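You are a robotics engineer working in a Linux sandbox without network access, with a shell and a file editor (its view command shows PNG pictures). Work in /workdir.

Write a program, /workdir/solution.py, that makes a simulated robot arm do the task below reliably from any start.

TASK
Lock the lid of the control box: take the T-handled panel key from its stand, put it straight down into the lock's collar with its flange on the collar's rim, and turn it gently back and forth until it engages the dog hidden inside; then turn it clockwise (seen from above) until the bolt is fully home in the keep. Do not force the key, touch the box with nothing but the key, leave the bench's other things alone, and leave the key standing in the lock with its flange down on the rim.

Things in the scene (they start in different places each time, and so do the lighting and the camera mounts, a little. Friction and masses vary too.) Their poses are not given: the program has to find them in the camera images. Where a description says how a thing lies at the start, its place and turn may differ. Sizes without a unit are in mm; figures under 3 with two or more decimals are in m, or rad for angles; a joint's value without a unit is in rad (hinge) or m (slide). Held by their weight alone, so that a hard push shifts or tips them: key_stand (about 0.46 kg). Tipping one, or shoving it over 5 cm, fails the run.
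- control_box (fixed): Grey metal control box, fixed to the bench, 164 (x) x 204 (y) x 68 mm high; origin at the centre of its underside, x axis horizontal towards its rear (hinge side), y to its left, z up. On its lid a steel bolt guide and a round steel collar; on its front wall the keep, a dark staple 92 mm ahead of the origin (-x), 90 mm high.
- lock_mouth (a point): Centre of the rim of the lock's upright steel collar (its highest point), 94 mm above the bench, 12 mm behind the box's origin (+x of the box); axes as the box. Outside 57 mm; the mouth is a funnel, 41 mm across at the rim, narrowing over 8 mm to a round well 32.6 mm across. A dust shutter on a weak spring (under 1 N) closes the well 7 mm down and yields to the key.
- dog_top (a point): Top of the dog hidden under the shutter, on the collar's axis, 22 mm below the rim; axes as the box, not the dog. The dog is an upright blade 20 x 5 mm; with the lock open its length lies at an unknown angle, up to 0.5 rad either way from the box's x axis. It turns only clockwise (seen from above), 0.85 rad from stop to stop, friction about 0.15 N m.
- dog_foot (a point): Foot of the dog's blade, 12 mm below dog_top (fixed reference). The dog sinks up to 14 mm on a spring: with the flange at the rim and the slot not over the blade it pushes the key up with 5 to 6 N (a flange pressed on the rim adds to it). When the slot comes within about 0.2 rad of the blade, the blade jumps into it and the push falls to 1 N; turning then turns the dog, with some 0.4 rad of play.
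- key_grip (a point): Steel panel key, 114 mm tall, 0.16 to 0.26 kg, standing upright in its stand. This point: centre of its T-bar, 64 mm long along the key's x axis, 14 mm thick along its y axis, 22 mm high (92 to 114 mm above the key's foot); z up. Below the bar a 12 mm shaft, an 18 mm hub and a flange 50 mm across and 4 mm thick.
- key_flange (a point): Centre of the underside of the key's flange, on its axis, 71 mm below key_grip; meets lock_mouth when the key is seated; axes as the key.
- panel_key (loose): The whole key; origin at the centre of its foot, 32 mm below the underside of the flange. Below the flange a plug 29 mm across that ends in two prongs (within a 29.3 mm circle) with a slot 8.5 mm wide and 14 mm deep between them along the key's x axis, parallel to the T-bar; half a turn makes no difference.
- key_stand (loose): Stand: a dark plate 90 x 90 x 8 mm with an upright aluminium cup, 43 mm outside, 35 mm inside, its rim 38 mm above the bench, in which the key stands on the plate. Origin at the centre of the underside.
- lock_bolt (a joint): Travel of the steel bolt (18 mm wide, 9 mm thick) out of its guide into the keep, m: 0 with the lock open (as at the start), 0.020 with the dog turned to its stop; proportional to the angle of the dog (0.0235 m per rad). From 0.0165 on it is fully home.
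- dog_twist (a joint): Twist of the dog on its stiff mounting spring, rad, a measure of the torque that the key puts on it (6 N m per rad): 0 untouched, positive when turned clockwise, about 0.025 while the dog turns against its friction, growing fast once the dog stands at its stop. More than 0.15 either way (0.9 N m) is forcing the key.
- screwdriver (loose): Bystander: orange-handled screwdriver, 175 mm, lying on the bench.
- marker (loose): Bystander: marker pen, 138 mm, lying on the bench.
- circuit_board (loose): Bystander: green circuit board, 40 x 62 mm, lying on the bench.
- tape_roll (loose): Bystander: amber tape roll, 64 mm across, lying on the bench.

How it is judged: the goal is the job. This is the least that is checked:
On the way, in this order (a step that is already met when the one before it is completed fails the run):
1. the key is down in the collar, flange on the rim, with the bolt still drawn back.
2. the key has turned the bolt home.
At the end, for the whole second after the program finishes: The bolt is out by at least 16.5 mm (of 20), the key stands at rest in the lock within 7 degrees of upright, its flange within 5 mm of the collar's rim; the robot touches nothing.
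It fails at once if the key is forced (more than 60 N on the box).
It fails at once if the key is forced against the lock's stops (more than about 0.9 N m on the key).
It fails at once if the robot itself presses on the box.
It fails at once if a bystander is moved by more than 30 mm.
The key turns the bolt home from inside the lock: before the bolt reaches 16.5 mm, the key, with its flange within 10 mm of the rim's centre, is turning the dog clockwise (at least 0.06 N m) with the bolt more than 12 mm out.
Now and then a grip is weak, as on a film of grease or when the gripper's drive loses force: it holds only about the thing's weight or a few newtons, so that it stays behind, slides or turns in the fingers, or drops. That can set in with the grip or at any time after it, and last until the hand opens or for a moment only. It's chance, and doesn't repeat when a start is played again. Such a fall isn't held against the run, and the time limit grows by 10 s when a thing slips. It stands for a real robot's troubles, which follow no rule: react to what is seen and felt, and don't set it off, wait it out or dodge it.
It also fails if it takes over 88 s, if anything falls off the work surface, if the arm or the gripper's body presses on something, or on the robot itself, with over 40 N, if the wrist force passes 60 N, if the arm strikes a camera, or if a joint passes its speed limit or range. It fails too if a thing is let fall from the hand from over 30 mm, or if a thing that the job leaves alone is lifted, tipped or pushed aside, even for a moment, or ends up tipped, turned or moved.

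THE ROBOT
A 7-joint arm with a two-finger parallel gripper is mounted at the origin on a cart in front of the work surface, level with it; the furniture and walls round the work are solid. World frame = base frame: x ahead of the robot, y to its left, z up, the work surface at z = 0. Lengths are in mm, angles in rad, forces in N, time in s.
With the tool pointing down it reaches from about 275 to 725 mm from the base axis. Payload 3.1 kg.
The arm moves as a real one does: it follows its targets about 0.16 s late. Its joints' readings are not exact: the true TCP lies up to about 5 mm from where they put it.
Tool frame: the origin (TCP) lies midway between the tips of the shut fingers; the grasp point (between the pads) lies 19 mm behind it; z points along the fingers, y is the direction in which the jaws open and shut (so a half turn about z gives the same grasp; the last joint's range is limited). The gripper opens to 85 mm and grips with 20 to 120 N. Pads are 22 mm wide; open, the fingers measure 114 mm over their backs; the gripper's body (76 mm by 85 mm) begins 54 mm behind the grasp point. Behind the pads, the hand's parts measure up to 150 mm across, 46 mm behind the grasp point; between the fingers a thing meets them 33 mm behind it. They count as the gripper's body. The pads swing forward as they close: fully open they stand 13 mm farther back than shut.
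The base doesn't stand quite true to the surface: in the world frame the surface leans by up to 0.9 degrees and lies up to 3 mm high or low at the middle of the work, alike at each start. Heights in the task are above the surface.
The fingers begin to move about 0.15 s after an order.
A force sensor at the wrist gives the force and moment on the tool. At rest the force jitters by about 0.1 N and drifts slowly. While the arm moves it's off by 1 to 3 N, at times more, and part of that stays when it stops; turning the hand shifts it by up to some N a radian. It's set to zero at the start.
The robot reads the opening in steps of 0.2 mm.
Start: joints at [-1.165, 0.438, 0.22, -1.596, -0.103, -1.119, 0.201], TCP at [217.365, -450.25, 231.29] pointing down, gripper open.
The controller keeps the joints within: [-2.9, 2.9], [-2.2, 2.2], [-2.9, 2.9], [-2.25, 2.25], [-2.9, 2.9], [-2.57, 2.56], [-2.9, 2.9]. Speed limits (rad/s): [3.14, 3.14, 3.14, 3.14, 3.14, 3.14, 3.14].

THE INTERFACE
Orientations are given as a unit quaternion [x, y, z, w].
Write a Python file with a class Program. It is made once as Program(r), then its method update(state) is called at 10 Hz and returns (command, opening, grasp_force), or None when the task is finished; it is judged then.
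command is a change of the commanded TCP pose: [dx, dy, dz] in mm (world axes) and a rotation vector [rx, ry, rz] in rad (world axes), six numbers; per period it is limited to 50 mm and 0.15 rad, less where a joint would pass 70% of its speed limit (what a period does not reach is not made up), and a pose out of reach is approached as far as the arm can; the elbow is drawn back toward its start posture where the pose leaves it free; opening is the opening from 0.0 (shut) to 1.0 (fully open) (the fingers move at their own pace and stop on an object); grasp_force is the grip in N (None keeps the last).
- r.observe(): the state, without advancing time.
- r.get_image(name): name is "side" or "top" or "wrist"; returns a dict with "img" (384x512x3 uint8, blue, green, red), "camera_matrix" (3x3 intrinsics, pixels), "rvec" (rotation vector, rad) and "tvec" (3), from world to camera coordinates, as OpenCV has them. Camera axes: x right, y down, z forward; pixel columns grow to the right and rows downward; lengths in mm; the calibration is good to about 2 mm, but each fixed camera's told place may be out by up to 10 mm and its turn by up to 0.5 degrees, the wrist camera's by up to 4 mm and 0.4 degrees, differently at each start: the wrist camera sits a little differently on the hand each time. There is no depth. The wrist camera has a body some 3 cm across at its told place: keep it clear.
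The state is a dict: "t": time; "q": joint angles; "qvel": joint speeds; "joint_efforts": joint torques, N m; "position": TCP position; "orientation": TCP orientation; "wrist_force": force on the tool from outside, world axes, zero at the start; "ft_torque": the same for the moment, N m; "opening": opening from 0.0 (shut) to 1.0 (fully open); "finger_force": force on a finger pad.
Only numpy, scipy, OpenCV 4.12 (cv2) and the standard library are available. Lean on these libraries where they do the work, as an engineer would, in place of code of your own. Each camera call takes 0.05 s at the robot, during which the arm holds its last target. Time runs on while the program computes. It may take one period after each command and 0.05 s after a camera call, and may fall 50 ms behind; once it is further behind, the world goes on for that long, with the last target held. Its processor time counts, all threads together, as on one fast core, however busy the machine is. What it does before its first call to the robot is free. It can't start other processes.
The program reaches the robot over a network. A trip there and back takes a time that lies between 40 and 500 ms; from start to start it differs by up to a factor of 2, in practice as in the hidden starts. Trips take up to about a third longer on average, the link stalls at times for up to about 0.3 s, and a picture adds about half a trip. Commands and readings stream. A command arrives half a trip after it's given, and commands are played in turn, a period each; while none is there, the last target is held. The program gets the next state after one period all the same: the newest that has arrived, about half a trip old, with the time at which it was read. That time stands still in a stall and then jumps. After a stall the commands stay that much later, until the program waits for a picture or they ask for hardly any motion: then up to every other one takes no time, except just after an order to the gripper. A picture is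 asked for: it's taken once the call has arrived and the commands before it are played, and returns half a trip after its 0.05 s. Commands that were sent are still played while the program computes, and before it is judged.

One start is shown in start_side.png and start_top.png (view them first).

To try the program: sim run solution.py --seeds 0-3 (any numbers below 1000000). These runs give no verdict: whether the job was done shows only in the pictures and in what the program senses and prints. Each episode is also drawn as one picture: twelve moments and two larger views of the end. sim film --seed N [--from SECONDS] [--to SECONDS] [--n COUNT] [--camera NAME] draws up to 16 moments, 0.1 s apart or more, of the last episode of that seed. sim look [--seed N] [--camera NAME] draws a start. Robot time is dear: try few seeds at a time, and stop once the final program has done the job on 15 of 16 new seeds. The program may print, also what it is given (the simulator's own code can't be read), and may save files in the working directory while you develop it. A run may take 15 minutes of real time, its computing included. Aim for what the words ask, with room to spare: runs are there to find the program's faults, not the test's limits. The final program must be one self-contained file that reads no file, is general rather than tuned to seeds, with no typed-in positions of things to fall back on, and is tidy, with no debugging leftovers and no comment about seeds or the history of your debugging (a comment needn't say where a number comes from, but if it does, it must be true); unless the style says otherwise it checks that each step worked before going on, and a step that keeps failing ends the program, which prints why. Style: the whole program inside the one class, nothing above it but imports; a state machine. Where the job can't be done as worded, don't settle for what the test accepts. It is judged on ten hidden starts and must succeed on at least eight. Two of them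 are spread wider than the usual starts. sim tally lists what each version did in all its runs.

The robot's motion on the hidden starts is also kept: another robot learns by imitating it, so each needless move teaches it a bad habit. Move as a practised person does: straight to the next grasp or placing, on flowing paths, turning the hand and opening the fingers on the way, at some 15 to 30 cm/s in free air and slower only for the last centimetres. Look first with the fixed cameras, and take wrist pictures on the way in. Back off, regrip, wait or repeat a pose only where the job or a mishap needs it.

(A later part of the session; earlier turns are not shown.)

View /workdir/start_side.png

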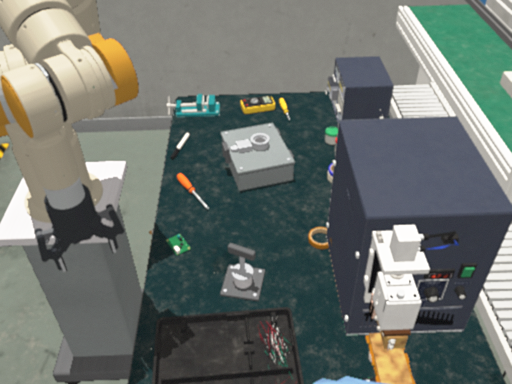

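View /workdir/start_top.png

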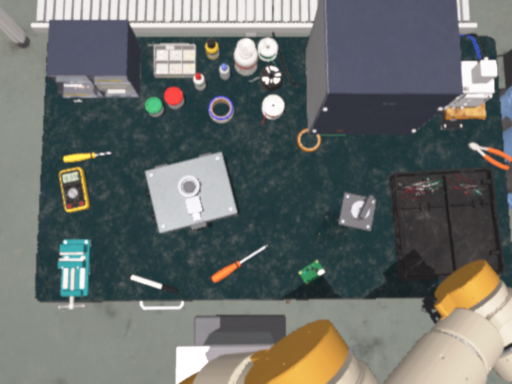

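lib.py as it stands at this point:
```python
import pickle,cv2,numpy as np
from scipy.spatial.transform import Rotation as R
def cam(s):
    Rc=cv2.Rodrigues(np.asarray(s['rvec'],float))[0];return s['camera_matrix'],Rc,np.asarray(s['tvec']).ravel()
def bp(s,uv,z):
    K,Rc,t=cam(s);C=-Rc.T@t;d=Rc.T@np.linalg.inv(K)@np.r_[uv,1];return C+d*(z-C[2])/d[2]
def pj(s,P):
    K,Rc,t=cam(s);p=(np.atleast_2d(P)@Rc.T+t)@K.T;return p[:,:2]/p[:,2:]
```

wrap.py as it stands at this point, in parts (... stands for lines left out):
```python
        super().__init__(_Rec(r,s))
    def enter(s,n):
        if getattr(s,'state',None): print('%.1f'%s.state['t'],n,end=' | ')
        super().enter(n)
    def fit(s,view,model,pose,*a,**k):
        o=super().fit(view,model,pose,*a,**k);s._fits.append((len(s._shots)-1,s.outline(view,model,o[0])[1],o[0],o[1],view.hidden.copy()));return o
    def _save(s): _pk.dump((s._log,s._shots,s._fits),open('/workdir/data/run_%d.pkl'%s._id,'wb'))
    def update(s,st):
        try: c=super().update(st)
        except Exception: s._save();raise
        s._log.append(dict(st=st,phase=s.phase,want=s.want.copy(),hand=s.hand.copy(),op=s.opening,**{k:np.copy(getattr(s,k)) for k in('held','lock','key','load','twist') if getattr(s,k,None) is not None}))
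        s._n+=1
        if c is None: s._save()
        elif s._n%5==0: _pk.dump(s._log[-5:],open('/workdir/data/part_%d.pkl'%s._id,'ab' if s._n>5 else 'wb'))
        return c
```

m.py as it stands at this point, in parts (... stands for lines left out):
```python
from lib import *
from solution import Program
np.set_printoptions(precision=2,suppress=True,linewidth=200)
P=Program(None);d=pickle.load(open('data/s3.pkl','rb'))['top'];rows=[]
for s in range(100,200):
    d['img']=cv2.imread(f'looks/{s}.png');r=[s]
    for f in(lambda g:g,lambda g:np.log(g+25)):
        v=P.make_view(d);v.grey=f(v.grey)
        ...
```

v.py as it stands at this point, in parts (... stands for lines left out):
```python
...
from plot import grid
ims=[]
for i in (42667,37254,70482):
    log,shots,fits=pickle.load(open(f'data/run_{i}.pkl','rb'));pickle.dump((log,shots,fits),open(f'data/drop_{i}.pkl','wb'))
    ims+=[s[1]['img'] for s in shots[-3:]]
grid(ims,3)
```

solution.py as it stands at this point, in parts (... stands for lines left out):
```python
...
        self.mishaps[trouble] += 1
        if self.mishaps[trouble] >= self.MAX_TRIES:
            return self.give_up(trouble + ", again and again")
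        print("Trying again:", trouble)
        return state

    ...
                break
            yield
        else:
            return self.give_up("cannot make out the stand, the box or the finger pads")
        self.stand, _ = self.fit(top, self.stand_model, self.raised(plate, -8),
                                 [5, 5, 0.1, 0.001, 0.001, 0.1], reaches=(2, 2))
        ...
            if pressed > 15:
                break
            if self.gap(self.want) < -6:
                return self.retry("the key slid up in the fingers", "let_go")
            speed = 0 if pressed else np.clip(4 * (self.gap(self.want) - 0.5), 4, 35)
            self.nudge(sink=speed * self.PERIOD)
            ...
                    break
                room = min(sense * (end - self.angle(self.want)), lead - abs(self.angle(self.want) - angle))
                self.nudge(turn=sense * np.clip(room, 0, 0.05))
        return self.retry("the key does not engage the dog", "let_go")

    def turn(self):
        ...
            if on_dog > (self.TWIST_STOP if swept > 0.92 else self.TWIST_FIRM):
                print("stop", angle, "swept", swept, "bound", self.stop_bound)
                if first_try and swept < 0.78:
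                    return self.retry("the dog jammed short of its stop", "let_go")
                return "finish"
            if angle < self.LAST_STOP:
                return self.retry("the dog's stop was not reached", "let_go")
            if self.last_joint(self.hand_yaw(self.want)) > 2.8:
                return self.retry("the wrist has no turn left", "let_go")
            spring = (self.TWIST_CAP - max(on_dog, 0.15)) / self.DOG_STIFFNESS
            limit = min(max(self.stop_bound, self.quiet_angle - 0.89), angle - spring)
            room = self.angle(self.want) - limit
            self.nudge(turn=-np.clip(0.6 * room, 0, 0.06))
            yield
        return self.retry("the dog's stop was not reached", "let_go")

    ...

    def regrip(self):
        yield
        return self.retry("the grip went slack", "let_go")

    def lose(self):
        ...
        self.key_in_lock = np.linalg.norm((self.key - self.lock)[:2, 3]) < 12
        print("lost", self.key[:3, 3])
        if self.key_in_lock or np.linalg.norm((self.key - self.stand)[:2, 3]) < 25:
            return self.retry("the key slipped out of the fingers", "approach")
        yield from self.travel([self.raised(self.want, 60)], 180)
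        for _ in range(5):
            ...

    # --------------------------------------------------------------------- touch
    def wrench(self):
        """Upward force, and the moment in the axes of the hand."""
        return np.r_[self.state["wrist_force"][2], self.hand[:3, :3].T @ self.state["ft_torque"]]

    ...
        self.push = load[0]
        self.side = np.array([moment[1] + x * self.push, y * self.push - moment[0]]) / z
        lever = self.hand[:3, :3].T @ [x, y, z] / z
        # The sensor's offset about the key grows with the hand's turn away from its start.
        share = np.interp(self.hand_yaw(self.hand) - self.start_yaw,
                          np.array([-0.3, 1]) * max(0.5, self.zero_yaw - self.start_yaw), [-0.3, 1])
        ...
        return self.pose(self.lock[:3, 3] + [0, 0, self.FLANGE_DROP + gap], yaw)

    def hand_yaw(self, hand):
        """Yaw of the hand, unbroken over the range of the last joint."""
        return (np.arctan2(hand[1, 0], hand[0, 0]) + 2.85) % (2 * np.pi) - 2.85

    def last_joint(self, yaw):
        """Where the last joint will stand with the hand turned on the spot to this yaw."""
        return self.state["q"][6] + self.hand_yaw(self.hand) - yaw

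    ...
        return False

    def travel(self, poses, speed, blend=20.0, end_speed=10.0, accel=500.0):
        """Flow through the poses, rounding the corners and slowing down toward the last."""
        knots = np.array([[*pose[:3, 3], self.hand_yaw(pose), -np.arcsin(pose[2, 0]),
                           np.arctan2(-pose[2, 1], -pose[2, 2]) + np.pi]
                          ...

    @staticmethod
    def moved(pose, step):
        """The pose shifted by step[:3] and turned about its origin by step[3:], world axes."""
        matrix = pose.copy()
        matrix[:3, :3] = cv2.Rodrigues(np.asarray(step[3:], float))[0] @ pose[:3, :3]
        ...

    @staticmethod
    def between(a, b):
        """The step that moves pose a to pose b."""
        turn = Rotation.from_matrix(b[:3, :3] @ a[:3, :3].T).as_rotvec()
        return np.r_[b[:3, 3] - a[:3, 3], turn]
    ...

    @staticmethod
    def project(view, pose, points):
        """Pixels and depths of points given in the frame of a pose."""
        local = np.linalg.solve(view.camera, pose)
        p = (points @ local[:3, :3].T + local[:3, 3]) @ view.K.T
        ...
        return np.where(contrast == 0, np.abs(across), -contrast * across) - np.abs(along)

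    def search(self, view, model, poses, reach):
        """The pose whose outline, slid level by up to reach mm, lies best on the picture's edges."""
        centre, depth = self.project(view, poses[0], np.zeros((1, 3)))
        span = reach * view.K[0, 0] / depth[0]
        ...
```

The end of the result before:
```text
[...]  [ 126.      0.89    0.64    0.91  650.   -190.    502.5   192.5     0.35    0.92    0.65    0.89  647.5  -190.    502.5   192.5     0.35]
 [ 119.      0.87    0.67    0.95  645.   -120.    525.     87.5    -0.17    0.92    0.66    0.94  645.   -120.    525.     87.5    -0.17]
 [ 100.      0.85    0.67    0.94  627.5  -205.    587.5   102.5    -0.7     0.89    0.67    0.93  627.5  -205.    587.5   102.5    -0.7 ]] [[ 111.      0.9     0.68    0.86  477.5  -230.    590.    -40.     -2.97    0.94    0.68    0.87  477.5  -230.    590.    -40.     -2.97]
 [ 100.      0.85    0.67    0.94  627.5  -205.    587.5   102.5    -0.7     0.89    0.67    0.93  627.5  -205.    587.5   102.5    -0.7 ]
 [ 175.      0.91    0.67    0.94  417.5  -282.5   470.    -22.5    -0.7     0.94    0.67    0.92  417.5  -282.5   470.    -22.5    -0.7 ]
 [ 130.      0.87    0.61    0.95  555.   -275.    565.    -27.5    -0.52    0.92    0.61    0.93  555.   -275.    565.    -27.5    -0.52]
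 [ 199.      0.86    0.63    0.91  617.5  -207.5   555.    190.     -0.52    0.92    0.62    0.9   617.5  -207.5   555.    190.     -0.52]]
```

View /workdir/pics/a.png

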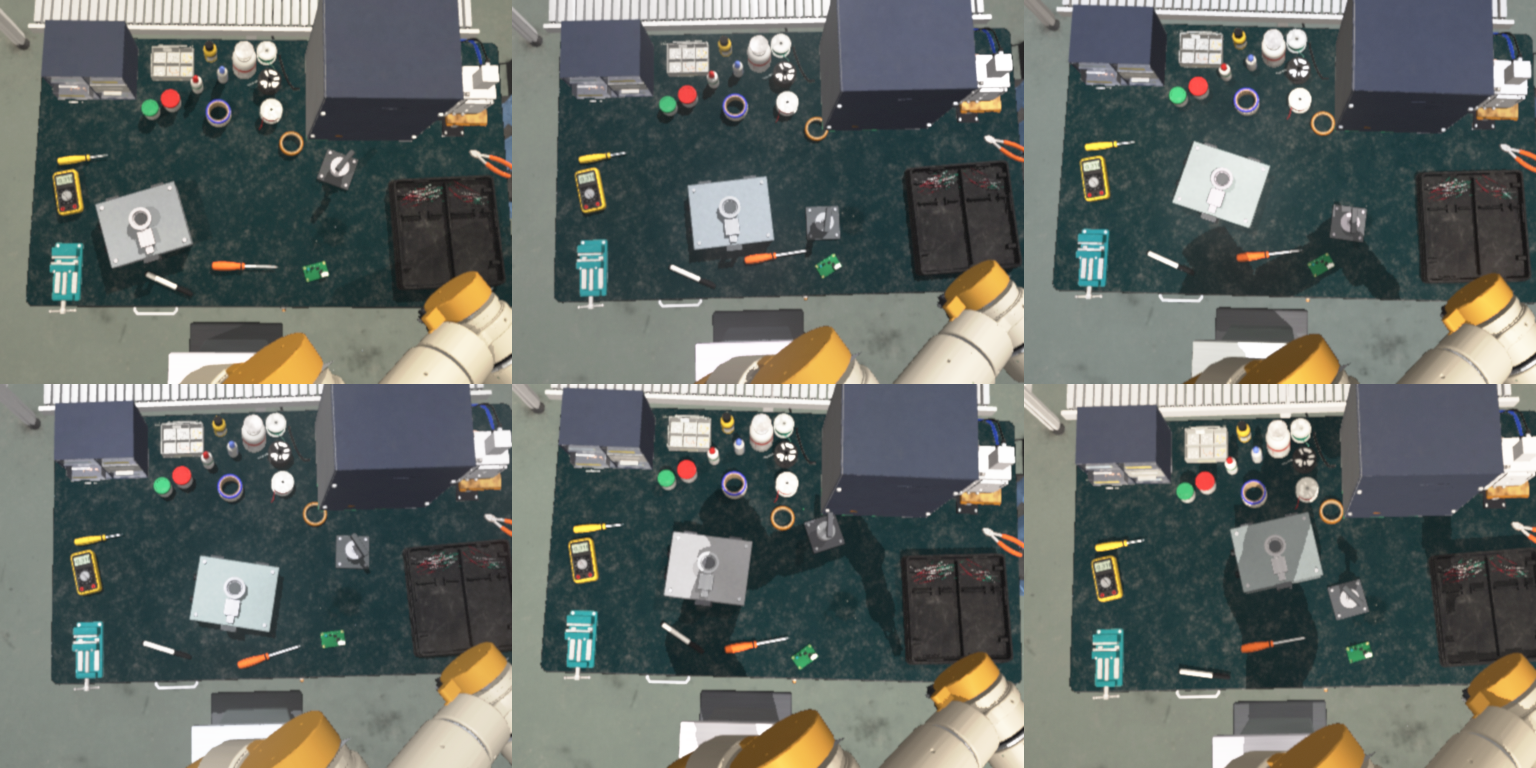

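```bash
cd /workdir; cp solution.py v3.py; cat > solution.py <<'E'
import itertools
from collections import Counter, deque
from types import SimpleNamespace

import cv2
import numpy as np
from scipy.spatial.transform import Rotation


class Program:
    """Locks the control box with the panel key.

    States:     survey > approach > grasp > carry > aim > insert > engage > turn > finish
    Mishaps:    regrip (key standing, grip no good), recover (key gone from the fingers)

    A state is a generator. It yields once per period after setting self.want (the hand's target)
    and returns the name of the next state, or None to end the program.

    Poses are 4x4 matrices in mm. The key's origin is the centre of its T-bar, the lock's is the
    centre of the collar's rim. "Gap" is the flange's height above the rim, "angle" is the key's
    yaw against the box (negative is clockwise).
    """

    PERIOD = 0.1
    MAX_TRIES = 3

    # Robot
    START_TARGET = (217.365, -450.25, 231.29)  # the controller's first target; the arm sags from it
    GRASP_DEPTH = 19.0                         # pad centre behind the TCP
    SENSOR_DEPTH = 170.0                       # force sensor behind the TCP, roughly
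    READY_OPENING = 0.5
    CARRY_GRIP, TURN_GRIP = 20.0, 45.0         # N; the light grip slides before the key is forced
    CAMERA_LIMIT_X = 697.0                     # the wrist camera stays short of the tall equipment
    VIEW_HEIGHT = 75.0                         # pictures of the key are taken this far above it

    # Key and lock
    FLANGE_DROP, FOOT_DROP = 71.0, 103.0       # below the T-bar's centre
    PLATE_HEIGHT, LID_HEIGHT, COLLAR_HEIGHT = 8.0, 68.0, 26.0
    KEY_WEIGHT = 2.1                           # N, middle of its range
    ENTRY_ANGLE = 0.4                          # from here one clockwise stroke passes every blade
    FIRST_STOP, LAST_STOP = -0.5, -1.9         # the dog's stop is met between these angles
    RIM_RELIEF = 2.5                           # lift after seating: the arm dips when joints reverse
    PUSH_ON_BLADE, PUSH_ON_RIM = 3.2, 9.0      # N
    TWIST_DRIVING, TWIST_STOP = 0.07, 0.33     # N m: the dog turns; it stands at the expected stop
    TWIST_FIRM, TWIST_CAP = 0.45, 0.7          # N m: a stop anywhere; the most ever commanded
    DOG_STIFFNESS = 6.0                        # N m per rad
    RIM_DRAG = 0.004                           # N m of friction per N on the rim

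    def __init__(self, r):
        self.robot = r
        self.build_models()
        self.state = self.want = self.sent = None
        self.held = None                       # the key's pose in the hand while it is gripped
        self.site = "stand"                    # where the key is: stand, air, box or lock
        self.opening, self.grip = 1.0, self.CARRY_GRIP
        self.dog_moved = False
        self.slack_periods = 0
        self.mishaps = Counter()
        self.enter("survey")

    # ------------------------------------------------------------- state machine
    def update(self, state):
        self.fresh = self.state is None or state["t"] > self.state["t"]
        self.state = state
        self.hand = self.pose(state["position"])
        self.hand[:3, :3] = Rotation.from_quat(state["orientation"]).as_matrix()
        if self.sent is None:
            self.start_yaw = self.hand_yaw(self.hand)
            self.sent = self.pose(self.START_TARGET, self.start_yaw, roll=np.pi)
            self.want = self.sent.copy()
        if self.held is not None:
            self.watch_grip()
        while True:
            try:
                next(self.steps)
                break
            except StopIteration as end:
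                if end.value is None:
                    return None
                self.enter(end.value)
        step, self.sent = self.between(self.sent, self.want), self.want.copy()
        return step, self.opening, self.grip

    def enter(self, name):
        self.phase, self.steps = name, getattr(self, name)()

    def watch_grip(self):
        """Break off the running state if the key is gone, or hangs slack in the lock."""
        opening, force = self.state["opening"], self.state["finger_force"]
        self.slack_periods = self.slack_periods + self.fresh if force < 8 or opening > 0.2 else 0
        if force > 0.5:
            self.key = self.hand @ self.held
        if opening < 0.1:
            self.held = None
            self.enter("recover")
        elif self.slack_periods >= 2 and self.site == "lock" and self.phase != "finish":
            self.held, self.trouble = None, "the grip went slack"
            self.enter("regrip")

    def retry(self, trouble, state):
        """The state to go on with after a mishap, or None once it has happened too often."""
        self.mishaps[trouble] += 1
        if self.mishaps[trouble] >= self.MAX_TRIES:
            return self.give_up(f"{trouble}, {self.MAX_TRIES} times")
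        print("Trying again:", trouble)
        return state

    def bad_grip(self, trouble):
        self.trouble = trouble
        return "regrip"

    @staticmethod
    def give_up(reason):
        print("Stopping:", reason)

    # -------------------------------------------------------------------- states
    def survey(self):
        """Find the stand, the key and the lock with the fixed cameras."""
        top = self.make_view(self.robot.get_image("top"))
        self.stand, stand_score = self.survey_stand(top)
        self.lock, lock_score = self.survey_lock(top)
        if min(stand_score, lock_score) < 0.72 or not self.calibrate_wrist_camera():
            yield
            return self.retry("cannot make out the stand, the box or the finger pads", "survey")
        side = self.make_view(self.robot.get_image("side"))
        place = self.raised(self.stand, self.FOOT_DROP)
        key = self.search(side, self.key_model + self.plug_model, self.all_round(place), 35)
        key, _ = self.fit(side, self.key_model, key, [5, 5, 1, 0.001, 0.001, 0.2], reaches=(2, 2))
        self.key = self.pose(place[:3, 3], self.heading(key))
        return "approach"

    def approach(self):
        """Come above the standing key and measure its pose with the wrist camera."""
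        self.opening = self.READY_OPENING
        yield from self.travel([self.raised(self.plan_grasp(), self.VIEW_HEIGHT)], 280)
        key, support = self.find_standing_key(self.wrist_view())
        if support < 0.5:
            yield
            return self.retry(f"no key is seen standing at the {self.site}", "approach")
        self.key = key
        if self.site == "box" and self.distance(key, self.lock) < 6:
            self.site = "lock"
        return "grasp"

    def grasp(self):
        """Go down over the T-bar and close on it."""
        goal = self.plan_grasp()
        yield from self.travel([self.raised(goal, 45), goal], 160)
        yield
        self.tare([self.wrench() - [self.KEY_WEIGHT, 0, 0, 0]])
        self.opening, self.grip = 0.0, self.CARRY_GRIP
        gripped = yield from self.wait_for(
            lambda: 0.12 < self.state["opening"] < 0.2 and self.state["finger_force"] > 8, 1.5)
        if not gripped:
            return self.bad_grip("no firm grip on the T-bar")
        self.held = np.linalg.solve(self.hand, self.key)
        return "insert" if self.site == "lock" else "carry"

    def carry(self):
        """Lift the key clear and bring it just short of the collar, which stays in view."""
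        blend = 55 if self.site == "stand" else 15
        self.site = "air"
        beside = self.key_at(57) @ self.pose([-20, -42, 0])
        lifted = self.want @ self.held
        lifted[2, 3] = beside[2, 3]
        yield from self.travel([self.hand_for(lifted), self.hand_for(beside)], 260, blend)
        return "aim"

    def aim(self):
        """Measure key and collar in one picture, and bring the key's foot over the mouth."""
        view = self.wrist_view()
        key, key_support = self.find_held_key(view)
        self.hide(view, self.key_model + self.plug_model, key)
        lock, lock_support = self.find_lock(view, self.lock, 30, 5)
        if key_support < 0.35 or lock_support < 0.7:
            yield from self.wait_for(lambda: False, 0.3)
            return self.retry("cannot make out the key or the collar", "aim")
        self.held, self.lock = np.linalg.solve(view.hand, key), lock
        path = [self.hand_for(self.key_at(gap)) for gap in (50, 36)]
        yield from self.travel(path, 130, 14, end_speed=35)
        return "insert"

    def insert(self):
        """Sink the key straight down until its flange is felt on the rim."""
        free = deque(maxlen=4)
        pressed = 0
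        for _ in range(80):
            gap = self.gap(self.hand)
            if gap > 31:
                free.append(self.wrench())
                self.tare(free)
            elif gap < 22:
                self.site = "lock"
            self.feel()
            pressed = pressed + self.fresh if self.push > self.PUSH_ON_RIM else 0
            if pressed and gap < 4:
                return "engage"
            if pressed > 12:
                break
            if self.gap(self.want) < -6:
                return self.bad_grip("the key slid up in the fingers")
            speed = 0 if pressed else np.clip(4 * (self.gap(self.want) - 0.5), 4, 35)
            self.nudge(sink=speed * self.PERIOD)
            yield
        return self.retry("the key does not go down into the collar", "carry")

    def engage(self):
        """Turn gently back and forth until the blade jumps into the slot."""
        self.grip = self.TURN_GRIP
        self.want[2, 3] = self.hand[2, 3] + self.RIM_RELIEF
        self.stop_bound = self.FIRST_STOP
        self.free_angle = self.angle(self.hand)
        pushes = deque([self.push] * 3, maxlen=3)
        # Strokes as (end angle, most that the target may run ahead of the key).
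        for end, lead in [(-1.0, 0.25), (0.5, 0.14)] * 2:
            sense = np.sign(end)
            for _ in range(100):
                yield
                self.feel()
                angle, target = self.angle(self.hand), self.angle(self.want)
                pushes.append(self.push)
                if np.mean(pushes) < self.PUSH_ON_BLADE or abs(self.twist) > 0.11:
                    return "turn"
                if self.push > self.PUSH_ON_BLADE and not self.dog_moved:
                    # Still riding on the blade: the play and the dog's travel lie ahead.
                    self.stop_bound = min(self.FIRST_STOP, angle - 1.2)
                if self.twist < self.TWIST_DRIVING:
                    self.free_angle = angle
                if sense * (angle - end) > -0.02:
                    break
                room = min(sense * (end - target), lead - abs(target - angle))
                self.nudge(turn=sense * np.clip(room, 0, 0.05))
        return self.bad_grip("the key does not engage the dog")

    def turn(self):
        """Turn clockwise until the dog is felt at its stop, where the bolt is fully home."""
        whole_travel, driving = not self.dog_moved, False
        for _ in range(200):
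            self.feel()
            angle = self.angle(self.hand)
            if self.twist > self.TWIST_DRIVING:
                driving = self.dog_moved = True
            elif not driving:
                self.free_angle = angle
            swept = self.free_angle - angle
            on_dog = self.twist - self.RIM_DRAG * max(self.push, 0)
            if on_dog > (self.TWIST_STOP if swept > 0.92 else self.TWIST_FIRM):
                if whole_travel and swept < 0.8:
                    return self.bad_grip("the dog jammed short of its stop")
                return "finish"
            if angle < self.LAST_STOP:
                break
            if self.last_joint(self.hand_yaw(self.want)) > 2.8:
                return self.bad_grip("the wrist has no turn left")
            # Where the stop may be, the target leads the key by no more than the dog's spring
            # can take, so that no delay in the link can force it.
            spring = (self.TWIST_CAP - max(on_dog, 0.15)) / self.DOG_STIFFNESS
            limit = min(max(self.stop_bound, self.free_angle - 0.89), angle - spring)
            self.nudge(turn=-np.clip(0.6 * (self.angle(self.want) - limit), 0, 0.06))
            yield
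        return self.bad_grip("the dog's stop was not reached")

    def finish(self):
        """Ease off the stop, let go, and see that the key stands down on the rim."""
        slack = self.angle(self.hand) + 0.05 - self.angle(self.want)
        for _ in range(3):
            self.feel()
            self.nudge(turn=slack / 3)
            yield
        yield from self.release()
        key, support = self.find_standing_key(self.wrist_view())
        if support < 0.5 or key[2, 3] - self.FLANGE_DROP - self.lock[2, 3] > 4.5:
            return self.retry("the key is not seen down on the rim", "approach")
        print("Locked: the dog is at its stop and the key stands on the rim.")

    def regrip(self):
        """Let go of the standing key in order to take it afresh."""
        yield from self.release()
        return self.retry(self.trouble, "approach")

    def recover(self):
        """The fingers are empty: look for the key where it was last felt."""
        self.opening = self.READY_OPENING
        near_stand, near_lock = (self.distance(self.key, thing) for thing in (self.stand, self.lock))
        if min(near_stand, near_lock) > 110:
            return self.give_up("the key fell on the bench, and a lying key cannot be taken up")
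        if near_stand < near_lock:
            self.site, place = "stand", self.raised(self.stand, self.FOOT_DROP)
        else:
            self.site, place = "box", self.key.copy()
            place[2, 3] = self.lock[2, 3] - self.COLLAR_HEIGHT + self.FOOT_DROP
            rise = place[2, 3] - self.GRASP_DEPTH + self.VIEW_HEIGHT - self.want[2, 3]
            yield from self.travel([self.raised(self.want, max(rise, 0))], 180)
        self.key = self.pose(place[:3, 3], self.heading(self.key))
        return self.retry("the key slipped out of the fingers", "approach")

    # --------------------------------------------------------------------- touch
    def wrench(self):
        """Upward force, and the moment in the axes of the hand."""
        return np.r_[self.state["wrist_force"][2], self.hand[:3, :3].T @ self.state["ft_torque"]]

    def tare(self, wrenches):
        self.zero, self.zero_yaw = np.mean(wrenches, axis=0), self.hand_yaw(self.hand)

    def feel(self):
        """Set the loads on the key: push (upward), side (at its foot) and twist (on the dog)."""
        wrench, axes = self.wrench(), self.hand[:3, :3]
        foot = self.hand @ self.held @ [0, 0, -self.FOOT_DROP, 1]
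        x, y, z = (foot - self.hand @ [0, 0, -self.SENSOR_DEPTH, 1])[:3] / 1000
        self.push = wrench[0] - self.zero[0]
        moment = axes @ (wrench - self.zero)[1:]
        self.side = np.array([moment[1] + x * self.push, y * self.push - moment[0]]) / z
        # The sensor's offset about the key grows with the hand's turn away from its start.
        turn = self.hand_yaw(self.hand) - self.start_yaw
        share = np.clip(turn / max(0.5, self.zero_yaw - self.start_yaw), -0.3, 1)
        self.twist = axes @ (wrench - share * self.zero)[1:] @ [x, y, z] / z

    def nudge(self, sink=0.0, turn=0.0):
        """Move the key one step, giving way to loads. Without a fresh reading it stays put."""
        if self.fresh:
            give = np.clip(0.05 * (self.side - np.clip(self.side, -2.5, 2.5)), -0.4, 0.4)
            ease = 0.02 * max(0.0, self.push - self.PUSH_ON_RIM)
            key = self.moved(self.want @ self.held, [*give, ease - sink, 0, 0, turn])
            self.want = self.hand_for(key)

    def gap(self, hand):
        return (hand @ self.held)[2, 3] - self.FLANGE_DROP - self.lock[2, 3]

    def angle(self, hand):
        """The key's angle, within the half turn that the job covers."""
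        return (self.heading(hand @ self.held) - self.heading(self.lock) + 2.2) % np.pi - 2.2

    # -------------------------------------------------------------------- motion
    def hand_for(self, key):
        return key @ np.linalg.inv(self.held)

    def key_at(self, gap):
        """The key upright on the collar's axis, at the entry angle."""
        yaw = self.nearest_half_turn(self.heading(self.lock), 0.0) + self.ENTRY_ANGLE
        return self.pose(self.lock[:3, 3] + [0, 0, self.FLANGE_DROP + gap], yaw)

    @staticmethod
    def hand_yaw(hand):
        """Yaw of the hand, unbroken over the range of the last joint."""
        return (np.arctan2(hand[1, 0], hand[0, 0]) + 2.85) % (2 * np.pi) - 2.85

    def last_joint(self, yaw):
        """Where the last joint will stand with the hand turned on the spot to this yaw."""
        return self.state["q"][6] + self.hand_yaw(self.hand) - yaw

    def plan_grasp(self):
        """The hand's pose on the T-bar, leaning back no more than the camera's room demands.

        Also turns self.key to that one of its two like poses which faces as the hand does.
        """
        near = 0.0 if self.site == "stand" else self.hand_yaw(self.want)
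        yaw = self.nearest_half_turn(self.heading(self.key), near)
        if self.site == "lock" and self.last_joint(yaw) > 2.4:
            yaw += np.pi
        self.key = self.pose(self.key[:3, 3], yaw)
        for lean in np.arange(0, 0.51, 0.02):
            grip = self.pose(pitch=-lean, roll=np.pi) @ self.pose([0, 0, self.GRASP_DEPTH])
            camera = grip @ self.mount[:, 3]
            reach = max((self.pose(self.key[:3, 3], a) @ camera)[0] for a in (yaw, yaw / 2))
            if reach < self.CAMERA_LIMIT_X or self.site != "stand":
                break
        return self.key @ grip

    def release(self):
        self.held, self.opening = None, self.READY_OPENING
        yield from self.wait_for(lambda: self.state["opening"] > 0.22, 1.5)
        yield from self.travel([self.raised(self.want, self.VIEW_HEIGHT)], 180)

    def wait_for(self, condition, seconds):
        for _ in range(round(seconds / self.PERIOD)):
            yield
            if condition():
                return True
        return False

    def travel(self, poses, speed, blend=20.0, end_speed=10.0, acceleration=500.0):
        """Flow through the poses, rounding the corners and slowing down toward the last."""
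        knots = np.array([[*pose[:3, 3], self.hand_yaw(pose), -np.arcsin(pose[2, 0]),
                           np.arctan2(-pose[2, 1], -pose[2, 2]) + np.pi]
                          for pose in [self.want, *poses]])
        path = [knots[0]]
        for before, corner, after in zip(knots, knots[1:], knots[2:]):
            a, b = (corner + leg * min(0.6, blend / (np.linalg.norm(leg[:3]) + 1e-6))
                    for leg in (before - corner, after - corner))
            path += [(1 - u) ** 2 * a + 2 * u * (1 - u) * corner + u ** 2 * b
                     for u in np.linspace(0, 1, 12)]
        path = np.array(path + [knots[-1]])
        legs = np.diff(path, axis=0) * [1, 1, 1, 180, 180, 180]  # a radian counts as 180 mm
        run = np.r_[0, np.cumsum(np.linalg.norm(legs, axis=1))]
        done = pace = 0.0
        while done < run[-1]:
            braking = np.sqrt(1.2 * acceleration * (run[-1] - done) + (end_speed + 20) ** 2) - 20
            pace = min(speed, pace + acceleration * self.PERIOD, braking)
            done = min(run[-1], done + pace * self.PERIOD)
            point = [np.interp(done, run, column) for column in path.T]
            self.want = self.pose(point[:3], *point[3:])
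            yield

    # ------------------------------------------------------------ finding things
    def build_models(self):
        """Things as lists of convex parts: (vertices, contrast, hides what lies behind it).

        Contrast is +1 for a part brighter than its surroundings, -1 for darker, 0 for either.
        """
        ball = self.block(*[(-1, 0, 1)] * 3)
        ball = ball[ball.any(axis=1)]
        ball *= 3 / np.linalg.norm(ball, axis=1, keepdims=True)
        rounded_bar = (self.block((-29, 29), (-4, 4), (-8, 8))[:, None] + ball).reshape(-1, 3)
        self.bar_model = [(rounded_bar, 0, True)]
        self.key_model = self.bar_model + [(self.cylinder(6, -11, -58), 0, True),
                                           (self.cylinder(25, -67, -71), 0, True)]
        self.plug_model = [(self.cylinder(14.5, -71, -103), 0, True)]
        self.stand_model = [(self.block((-45, 45), (-45, 45), (0,)), 1, False)]
        # The lid, whose outline in the pictures is a little larger than the box, and the shutter.
        self.lock_model = [(self.block((-96, 72), (-104.5, 104.5), (-26,)), 1, False),
                           (self.cylinder(16.3, -7), -1, False)]
        self.pad_model = [(self.block((-11, 11), (42.5 * s, 43.8 * s), (-13, -50)), -1, False)
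                          for s in (-1, 1)]

    def survey_stand(self, view):
        """The centre of the plate's top face, and how well it matches."""
        def paint(x, y):
            screws, flange = np.hypot(abs(x) - 35, abs(y) - 35) < 4.5, np.hypot(x, y) < 24
            return np.select([screws, flange, np.maximum(abs(x), abs(y)) < 45], [230, 165, 120], 45)

        stand, score = self.match(view, self.PLATE_HEIGHT, 58, paint, np.arange(20) * np.pi / 40)
        spread = [5, 5, 0.1, 0.001, 0.001, 0.1]
        return self.fit(view, self.stand_model, stand, spread, reaches=(2, 2))[0], score

    def survey_lock(self, view):
        def paint(x, y):
            return np.where((abs(x + 12) < 83) & (abs(y) < 103), 200, 45)

        lid, score = self.match(view, self.LID_HEIGHT, 130, paint, np.arange(36) * np.pi / 36)
        return self.find_lock(view, self.raised(lid, self.COLLAR_HEIGHT), 6, 0.1)[0], score

    def find_lock(self, view, guess, reach, height_spread):
        """Fit lid and shutter, with the box either way round: its lid alone does not tell."""
        fits = []
        for lock in (guess, guess @ self.pose([-24, 0, 0], np.pi)):
            locks = [lock @ self.pose(yaw=yaw) for yaw in (0, -0.03, 0.03)]
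            lock = self.search(view, self.lock_model, locks, reach)
            fits.append(self.fit(view, self.lock_model, lock, [10, 10, height_spread, 0.01, 0.01, 0.2]))
        return max(fits, key=lambda fit: fit[1])

    def find_standing_key(self, view):
        if self.site == "stand":
            stands = [self.stand @ self.pose(yaw=yaw) for yaw in (0, -0.06, 0.06)]
            stand = self.search(view, self.stand_model, stands, 30)
            stand, support = self.fit(view, self.stand_model, stand, [10, 10, 4, 0.01, 0.01, 0.2])
            if support > 0.5:
                self.stand = stand
            keys = self.all_round(self.raised(self.stand, self.FOOT_DROP))
            key = self.search(view, self.key_model, keys, 4)
            return self.fit(view, self.key_model, key, [5, 5, 2, 0.003, 0.003, 0.2])
        # On the box the flange is easily mistaken for the collar, so the T-bar decides.
        if self.site == "lock":
            keys = [key for gap in (0, 5, 10) for key in self.all_round(self.key_at(gap))]
            key = self.search(view, self.bar_model, keys, 6)
        else:
            key = self.search(view, self.key_model, self.all_round(self.key), 50)
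        return self.fit(view, self.bar_model, key, [5, 5, 8, 0.003, 0.003, 0.2])

    def find_held_key(self, view):
        """The key in the fingers: as it was gripped, or else slid or swung between the pads."""
        expected, axes = view.hand @ self.held, view.hand[:3, :3]
        key, support = self.fit(view, self.key_model, expected, [3, 0.5, 3, 0.003, 0.006, 0.01], axes)
        if support < 0.6:
            slips = self.block((-8, -4, 0, 4, 8), range(-27, 4, 3), (-0.12, -0.06, 0, 0.06, 0.12))
            keys = [expected @ self.pose([x, 0, z], pitch=swing) for x, z, swing in slips]
            slid = self.search(view, self.key_model, keys, 0)
            slid, better = self.fit(view, self.key_model, slid, [3, 0.5, 3, 0.003, 0.02, 0.01], axes)
            if better > support + 0.05:
                return slid, better
        return key, support

    def all_round(self, place):
        return [self.pose(place[:3, 3], yaw) for yaw in np.arange(-20, 20) * np.pi / 40]

    def calibrate_wrist_camera(self):
        """Find the camera's true place on the hand from the open finger pads in its picture."""
        view = self.make_view(self.robot.get_image("wrist"))
        self.told_mount = view.camera = np.linalg.solve(self.hand, view.camera)
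        roots = [(self.block((-12, 12), (40 * s, 46 * s), (-44, -52)), 0, True) for s in (-1, 1)]
        self.hide(view, roots, np.eye(4))
        shifts = self.block((-4, -2, 0, 2, 4), (-4, -2, 0, 2, 4), (-3, 0, 3))
        pads = self.search(view, self.pad_model, [self.pose(shift) for shift in shifts], 0)
        pads, support = self.fit(view, self.pad_model, pads, [4, 4, 4, 0.003, 0.003, 0.005])
        self.mount = np.linalg.solve(pads, self.told_mount)
        return support > 0.5

    def wrist_view(self):
        """A wrist picture with the camera's place corrected and the fingers masked out."""
        view = self.make_view(self.robot.get_image("wrist"))
        view.hand = view.camera @ np.linalg.inv(self.told_mount)
        view.camera = view.hand @ self.mount
        half, tip = 42.5 * self.state["opening"], -13 * self.state["opening"] ** 2
        for s in (-1, 1):
            pad = self.block((-11, 11), (s * half, s * (half + 9)), (tip, tip - 38))
            links = self.block((-19, 19), (s * half, s * (half + 35)), (tip - 40, -70))
            self.hide(view, [(pad, 0, True), (links, 0, True)], view.hand)
        return view

    # -------------------------------------------------------------------- vision
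    @staticmethod
    def make_view(shot):
        frame = np.eye(4)
        frame[:3, :3] = cv2.Rodrigues(np.asarray(shot["rvec"], float))[0]
        frame[:3, 3] = np.ravel(shot["tvec"])
        grey = shot["img"].min(axis=2).astype(np.float32)  # steel is bright, colours are dark
        smooth = cv2.GaussianBlur(grey, (0, 0), 0.8)
        slope = np.dstack([cv2.Sobel(smooth, cv2.CV_32F, dx, 1 - dx, scale=1 / 8) for dx in (1, 0)])
        return SimpleNamespace(grey=grey, slope=slope, relative=slope / (smooth[..., None] + 25),
                               K=np.asarray(shot["camera_matrix"]), camera=np.linalg.inv(frame),
                               hidden=np.zeros(grey.shape, np.uint8))

    @staticmethod
    def project(view, pose, points):
        """Pixels and depths of points given in the frame of a pose."""
        local = np.linalg.solve(view.camera, pose)
        p = (points @ local[:3, :3].T + local[:3, 3]) @ view.K.T
        return p[:, :2] / p[:, 2:], p[:, 2]

    def hide(self, view, model, pose):
        for vertices, _, _ in model:
            hull = cv2.convexHull(self.project(view, pose, vertices)[0].round().astype(np.int32))
            cv2.fillConvexPoly(view.hidden, hull, 1)
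            cv2.polylines(view.hidden, [hull], True, 1, 7)

    def match(self, view, height, half_size, paint, yaws):
        """Best pose and score of a painted pattern on a plan of the whole reach at this height."""
        cell, corner, size = 2.5, np.array([200.0, -600.0]), (264, 440)
        plane = np.array([[cell, 0, corner[0]], [0, cell, corner[1]], [0, 0, height], [0, 0, 1]])
        plan = cv2.warpPerspective(np.log(view.grey + 25), view.K @ np.linalg.inv(view.camera)[:3] @ plane,
                                   size, flags=cv2.INTER_LINEAR | cv2.WARP_INVERSE_MAP)
        n = int(half_size / cell)
        x, y = np.meshgrid(*[np.arange(-n, n + 1) * cell] * 2)
        results = []
        for yaw in yaws:
            c, s = np.cos(yaw), np.sin(yaw)
            pattern = cv2.GaussianBlur(paint(c * x + s * y, c * y - s * x).astype(np.float32), (0, 0), 0.8)
            scores = cv2.matchTemplate(plan, np.log(pattern + 25), cv2.TM_CCOEFF_NORMED)
            _, score, _, at = cv2.minMaxLoc(scores)
            results.append((self.pose([*(corner + (np.array(at) + n) * cell), height], yaw), score))
        return max(results, key=lambda result: result[1])

    def outline(self, view, model, pose, count=60):
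        """Visible samples of the parts' outlines: model points, pixels, normals and contrasts."""
        cover, samples = view.hidden.copy(), []
        parts = [(*self.project(view, pose, part[0]), *part) for part in model]
        for pixels, _, vertices, contrast, solid in sorted(parts, key=lambda part: part[1].mean()):
            ring = cv2.convexHull(pixels.astype(np.float32), returnPoints=False)[:, 0]
            ring = np.r_[ring, ring[0]]
            sides = np.diff(pixels[ring], axis=0)
            length = np.linalg.norm(sides, axis=1) + 1e-9
            run = np.r_[0, np.cumsum(length)]
            at = (np.arange(count) + 0.5) * run[-1] / count
            i = np.searchsorted(run, at) - 1
            share = ((at - run[i]) / length[i])[:, None]
            points = vertices[ring[i]] * (1 - share) + vertices[ring[i + 1]] * share
            uv = self.project(view, pose, points)[0]
            normals = sides[i, ::-1] * [1, -1] / length[i, None]
            u, v = np.clip(uv.round().astype(int), 0, np.array(cover.shape[::-1]) - 1).T
            seen = (cover[v, u] == 0) & (np.abs(uv - np.c_[u, v]).max(axis=1) < 1)
            samples.append(np.c_[points, uv, normals, np.full(count, contrast)][seen])
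            if solid:
                cv2.fillConvexPoly(cover, pixels[ring].round().astype(np.int32), 1)
        return np.split(np.vstack(samples), [3, 5, 7], axis=1)

    @staticmethod
    def edge_strength(slopes, pixels, normals, contrast):
        """Brightness slope across the outline, less that along it, at pixels[sample, trial]."""
        slope = cv2.remap(slopes, pixels.astype(np.float32), None, cv2.INTER_LINEAR)
        nx, ny = normals[:, :1], normals[:, 1:]
        across = slope[..., 0] * nx + slope[..., 1] * ny
        along = slope[..., 0] * ny - slope[..., 1] * nx
        return np.where(contrast == 0, np.abs(across), -contrast * across) - np.abs(along)

    def search(self, view, model, poses, reach):
        """The pose whose outline, slid level by up to reach mm, lies best on the picture's edges."""
        origin = np.zeros((1, 3))
        span = min(120.0, reach * view.K[0, 0] / abs(self.project(view, poses[0], origin)[1][0]))
        steps = np.arange(-int(span / 2), int(span / 2) + 1) * 2.0
        shifts = np.array(list(itertools.product(steps, steps)))
        best_score, best, shift = -1.0, poses[0], np.zeros(2)
        for pose in poses:
            _, pixels, normals, contrast = self.outline(view, model, pose, 40)
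            if len(pixels) < 15:
                continue
            strength = self.edge_strength(view.relative, pixels[:, None] + shifts, normals, contrast)
            scores = np.sqrt(np.clip(strength / 0.12, 0, 1)).sum(axis=0) / (len(pixels) + 15)
            if scores.max() > best_score:
                best_score, best, shift = scores.max(), pose, shifts[scores.argmax()]
        pixel = self.project(view, best, origin)[0][0] + shift
        eye, ray = view.camera[:3, 3], view.camera[:3, :3] @ np.linalg.solve(view.K, np.r_[pixel, 1])
        place = eye + ray * (best[2, 3] - eye[2]) / ray[2]
        return self.moved(best, [*(place - best[:3, 3]), 0, 0, 0])

    def fit(self, view, model, pose, spread, axes=np.eye(3), reaches=(6, 4, 3, 2, 2)):
        """Pull the model's outline onto edges within the reaches (pixels), by robust least squares.

        spread is how far the pose may plausibly be off (3 shifts, 3 turns) along the axes.
        Returns the pose and its support: the share of the outline that ends up on an edge.
        """
        start, support = pose, 0.0
        prior = np.kron(np.eye(2), axes.T) / np.array(spread, float)[:, None]
        for reach in reaches:
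            points, pixels, normals, contrast = self.outline(view, model, pose)
            if len(points) < 15:
                return pose, 0.0
            offset, found = self.nearest_edges(view, pixels, normals, contrast, reach)
            depth = self.project(view, pose, points)[1]
            lines = np.c_[normals, -(normals * pixels).sum(axis=1)]
            per_mm = lines @ view.K @ view.camera[:3, :3].T / depth[:, None]
            jacobian = np.c_[per_mm, np.cross(points @ pose[:3, :3].T, per_mm)]
            step, back = np.zeros(6), prior @ self.between(pose, start)
            for _ in range(4):
                miss = offset - jacobian @ step
                weight = found / np.sqrt(1 + (miss / (0.3 * reach)) ** 2) / 1.5
                step = np.linalg.lstsq(np.r_[jacobian * weight[:, None], prior],
                                       np.r_[offset * weight, back], rcond=None)[0]
            pose = self.moved(pose, step)
            support = np.mean((found > 0.5) & (np.abs(miss) < 1))
        return pose, support

    def nearest_edges(self, view, pixels, normals, contrast, reach):
        """For each sample, the offset of the best edge along its normal, and how clear it is."""
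        offsets = np.arange(-reach, reach + 0.1, 0.25)
        trials = pixels[:, None] + offsets[:, None] * normals[:, None]
        strength = self.edge_strength(view.relative, trials, normals, contrast)
        peak = (strength * np.exp(-0.5 * (offsets / reach) ** 2)).argmax(axis=1)
        steepness = np.maximum(self.edge_strength(view.slope, trials, normals, contrast), 0)
        mass = steepness ** 3 * (np.abs(offsets - offsets[peak, None]) <= 2) + 1e-12
        clearness = np.clip(strength[np.arange(len(peak)), peak] / 0.04, 0, 1)
        return (mass * offsets).sum(axis=1) / mass.sum(axis=1), clearness

    # ------------------------------------------------------------------ geometry
    @staticmethod
    def pose(position=(0, 0, 0), yaw=0.0, pitch=0.0, roll=0.0):
        matrix = np.eye(4)
        matrix[:3, :3] = Rotation.from_euler("ZYX", [yaw, pitch, roll]).as_matrix()
        matrix[:3, 3] = position
        return matrix

    @staticmethod
    def moved(pose, step):
        """The pose shifted by step[:3] and turned about its origin by step[3:], world axes."""
        matrix = pose.copy()
        matrix[:3, :3] = cv2.Rodrigues(np.asarray(step[3:], float))[0] @ pose[:3, :3]
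        matrix[:3, 3] += step[:3]
        return matrix

    def raised(self, pose, height):
        return self.moved(pose, [0, 0, height, 0, 0, 0])

    @staticmethod
    def between(a, b):
        """The step that moves pose a to pose b."""
        turn = Rotation.from_matrix(b[:3, :3] @ a[:3, :3].T).as_rotvec()
        return np.r_[b[:3, 3] - a[:3, 3], turn]

    @staticmethod
    def distance(a, b):
        """Level distance between two poses."""
        return np.linalg.norm((a - b)[:2, 3])

    @staticmethod
    def heading(pose):
        return np.arctan2(-pose[0, 1], pose[1, 1])

    @staticmethod
    def nearest_half_turn(yaw, near):
        return (yaw - near + np.pi / 2) % np.pi - np.pi / 2 + near

    @staticmethod
    def block(xs, ys, zs):
        return np.array(list(itertools.product(xs, ys, zs)), float)

    @staticmethod
    def cylinder(radius, *heights):
        a = np.linspace(0, 2 * np.pi, 40, endpoint=False)
        return np.vstack([np.c_[radius * np.cos(a), radius * np.sin(a), np.full(40, z)] for z in heights])
E
python3 - <<'E'
s=open('/workdir/wrap.py').read()
s=s.replace("    def _save(s)",'''    def feel(s):
        super().feel();s.load=np.r_[s.side,s.push];s._tw=max(getattr(s,'_tw',0),abs(s.twist))
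    def find_standing_key(s,v):
        k,u=super().find_standing_key(v);print('key %.2f'%u,k[:3,3]-(s.lock[:3,3]+[0,0,71] if s.site!='stand' else 0),'%.2f'%s.heading(k));return k,u
    def find_held_key(s,v):
        k,u=super().find_held_key(v);print('held %.2f'%u,s.between(s.held,np.linalg.solve(v.hand,k)),end=' ');return k,u
    def find_lock(s,v,g,*a):
        k,u=super().find_lock(v,g,*a);print('lock %.2f'%u,k[:3,3],'%.2f'%s.heading(k));return k,u
    def watch_grip(s):
        st=s.state
        if abs(st['opening']-.16)>.012 or st['finger_force']<12: print('GRIP',st['t'],s.phase,'%.3f %.1f'%(st['opening'],st['finger_force']))
        super().watch_grip()
    def _save(s)''')
s=s.replace("        super().enter(n)","""        if n=='engage': print('(gap %.1f)'%s.gap(s.hand),end=' ')
        if n=='finish': print('(angle %.2f swept %.2f q7 %.2f)'%(s.angle(s.hand),s.free_angle-s.angle(s.hand),s.state['q'][6]),end=' ')
        super().enter(n)""")
s=s.replace("if c is None: s._save()","if c is None: s._save();print('peak twist %.2f'%getattr(s,'_tw',0))")
open('/workdir/wrap.py','w').write(s)
E
cat > m.py <<'E'
from lib import *
from solution import Program
import time
np.set_printoptions(precision=2,suppress=True,linewidth=200)
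P=Program(None);d=pickle.load(open('data/s3.pkl','rb'))['top'];rows=[];t=time.time()
for s in range(100,200):
    d['img']=cv2.imread(f'looks/{s}.png');v=P.make_view(d)
    a,sa=P.survey_stand(v);b,sb=P.survey_lock(v);rows.append([s,sa,sb,P.heading(b)])
rows=np.array(rows);print(rows.min(0),rows.max(0),(time.time()-t)/100,rows[abs(rows[:,3])>.6])
# held-key search from a wrong prior; standing key absent / on the lid
class Rb:
    def get_image(s,n): return s.shot
rb=Rb();P=Program(rb)
def load(f,j):
    log,shots,fits=pickle.load(open(f,'rb'))
    for k in(1,j):
        rb.shot=shots[k][1];st=P.state=shots[k][2];P.hand=P.pose(st['position']);P.hand[:3,:3]=R.from_quat(st['orientation']).as_matrix()
        if k==1:P.calibrate_wrist_camera()
    return log,P.wrist_view()
for i in(35870,27921,34829,25467,49595):
    log,v=load(f'data/run_{i}.pkl',4);h=[l for l in log if l['phase']=='insert'][0]['held'];o=[]
    for x,z,p in((0,5,0),(0,10,0),(3,20,0),(0,8,.08),(-4,14,-.06)):
        P.held=h@np.linalg.inv(P.pose([x,0,-z],pitch=p));t=time.time();k,u=P.find_held_key(v)
        o.append('%s %.2f %.2fs'%(((k-v.hand@h)@[0,0,-103,1])[:3].round(1),u,time.time()-t))
    print(o)
log,v=load('data/drop_37254.pkl',-3);P.site='box';P.lock=log[-1]['lock'];P.key=P.pose([591,52,172]);t=time.time();print(P.find_standing_key(v),time.time()-t)
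for i in (42667,70482):
  log,v=load(f'data/drop_{i}.pkl',-3);P.lock=log[-1]['lock'];P.site='box';P.key=P.pose(P.lock[:3,3]+[0,-30,77]);print('absent',P.find_standing_key(v)[1]);P.site='lock';print(P.find_standing_key(v)[1])
E
python3 m.py
```

```text
[100.     0.86   0.87  -0.65] [199.     0.96   0.97   0.61] 0.15828704833984375 [[100.     0.89   0.96  -0.62]
 [129.     0.89   0.94   0.61]
 [139.     0.95   0.96  -0.6 ]
 [175.     0.94   0.95  -0.65]]
['[-0.1  0.   0.9] 0.76 0.01s', '[-0.1  0.3  2.2] 0.74 0.01s', '[-0.5 -0.6  0.4] 0.81 0.16s', '[-0.5 -0.6 -0.5] 0.82 0.17s', '[-0.6 -0.7 -0.4] 0.81 0.16s']
['[-0.1  0.1  1.1] 0.87 0.01s', '[0.2 0.3 2.8] 0.80 0.01s', '[-0.4 -0.1  0.7] 0.84 0.16s', '[3.  1.3 3.2] 0.73 0.01s', '[-0.4 -0.1  0.7] 0.84 0.17s']
['[-0.7  0.1  2.7] 0.94 0.01s', '[6.2 0.9 0.3] 0.73 0.16s', '[ 7.2  0.9 -2.4] 0.68 0.15s', '[ 8.2  1.  -0.8] 0.63 0.15s', '[ 6.5  0.9 -0.7] 0.68 0.15s']
['[0.  0.3 1.2] 0.68 0.01s', '[0.2 0.6 2.7] 0.60 0.01s', '[-0.1  0.1  0.6] 0.69 0.16s', '[ 0.1  0.1 -0.1] 0.69 0.16s', '[-0.2 -0.1 -0.1] 0.75 0.17s']
['[-0.   0.1  0.9] 0.89 0.01s', '[0.2 0.2 2.2] 0.83 0.01s', '[-0.3  0.   0.4] 0.89 0.16s', '[3.3 0.2 2.9] 0.80 0.01s', '[-0.4 -0.  -0.1] 0.91 0.16s']
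(array([[  1.  ,   0.01,   0.  , 583.67],
       [ -0.01,   1.  ,   0.  ,  27.65],
       [ -0.  ,  -0.  ,   1.  , 171.6 ],
       [  0.  ,   0.  ,   0.  ,   1.  ]]), np.float64(0.9767441860465116)) 0.6803390979766846
absent 0.5740740740740741
0.2222222222222222
absent 0.13333333333333333
0.31666666666666665
```

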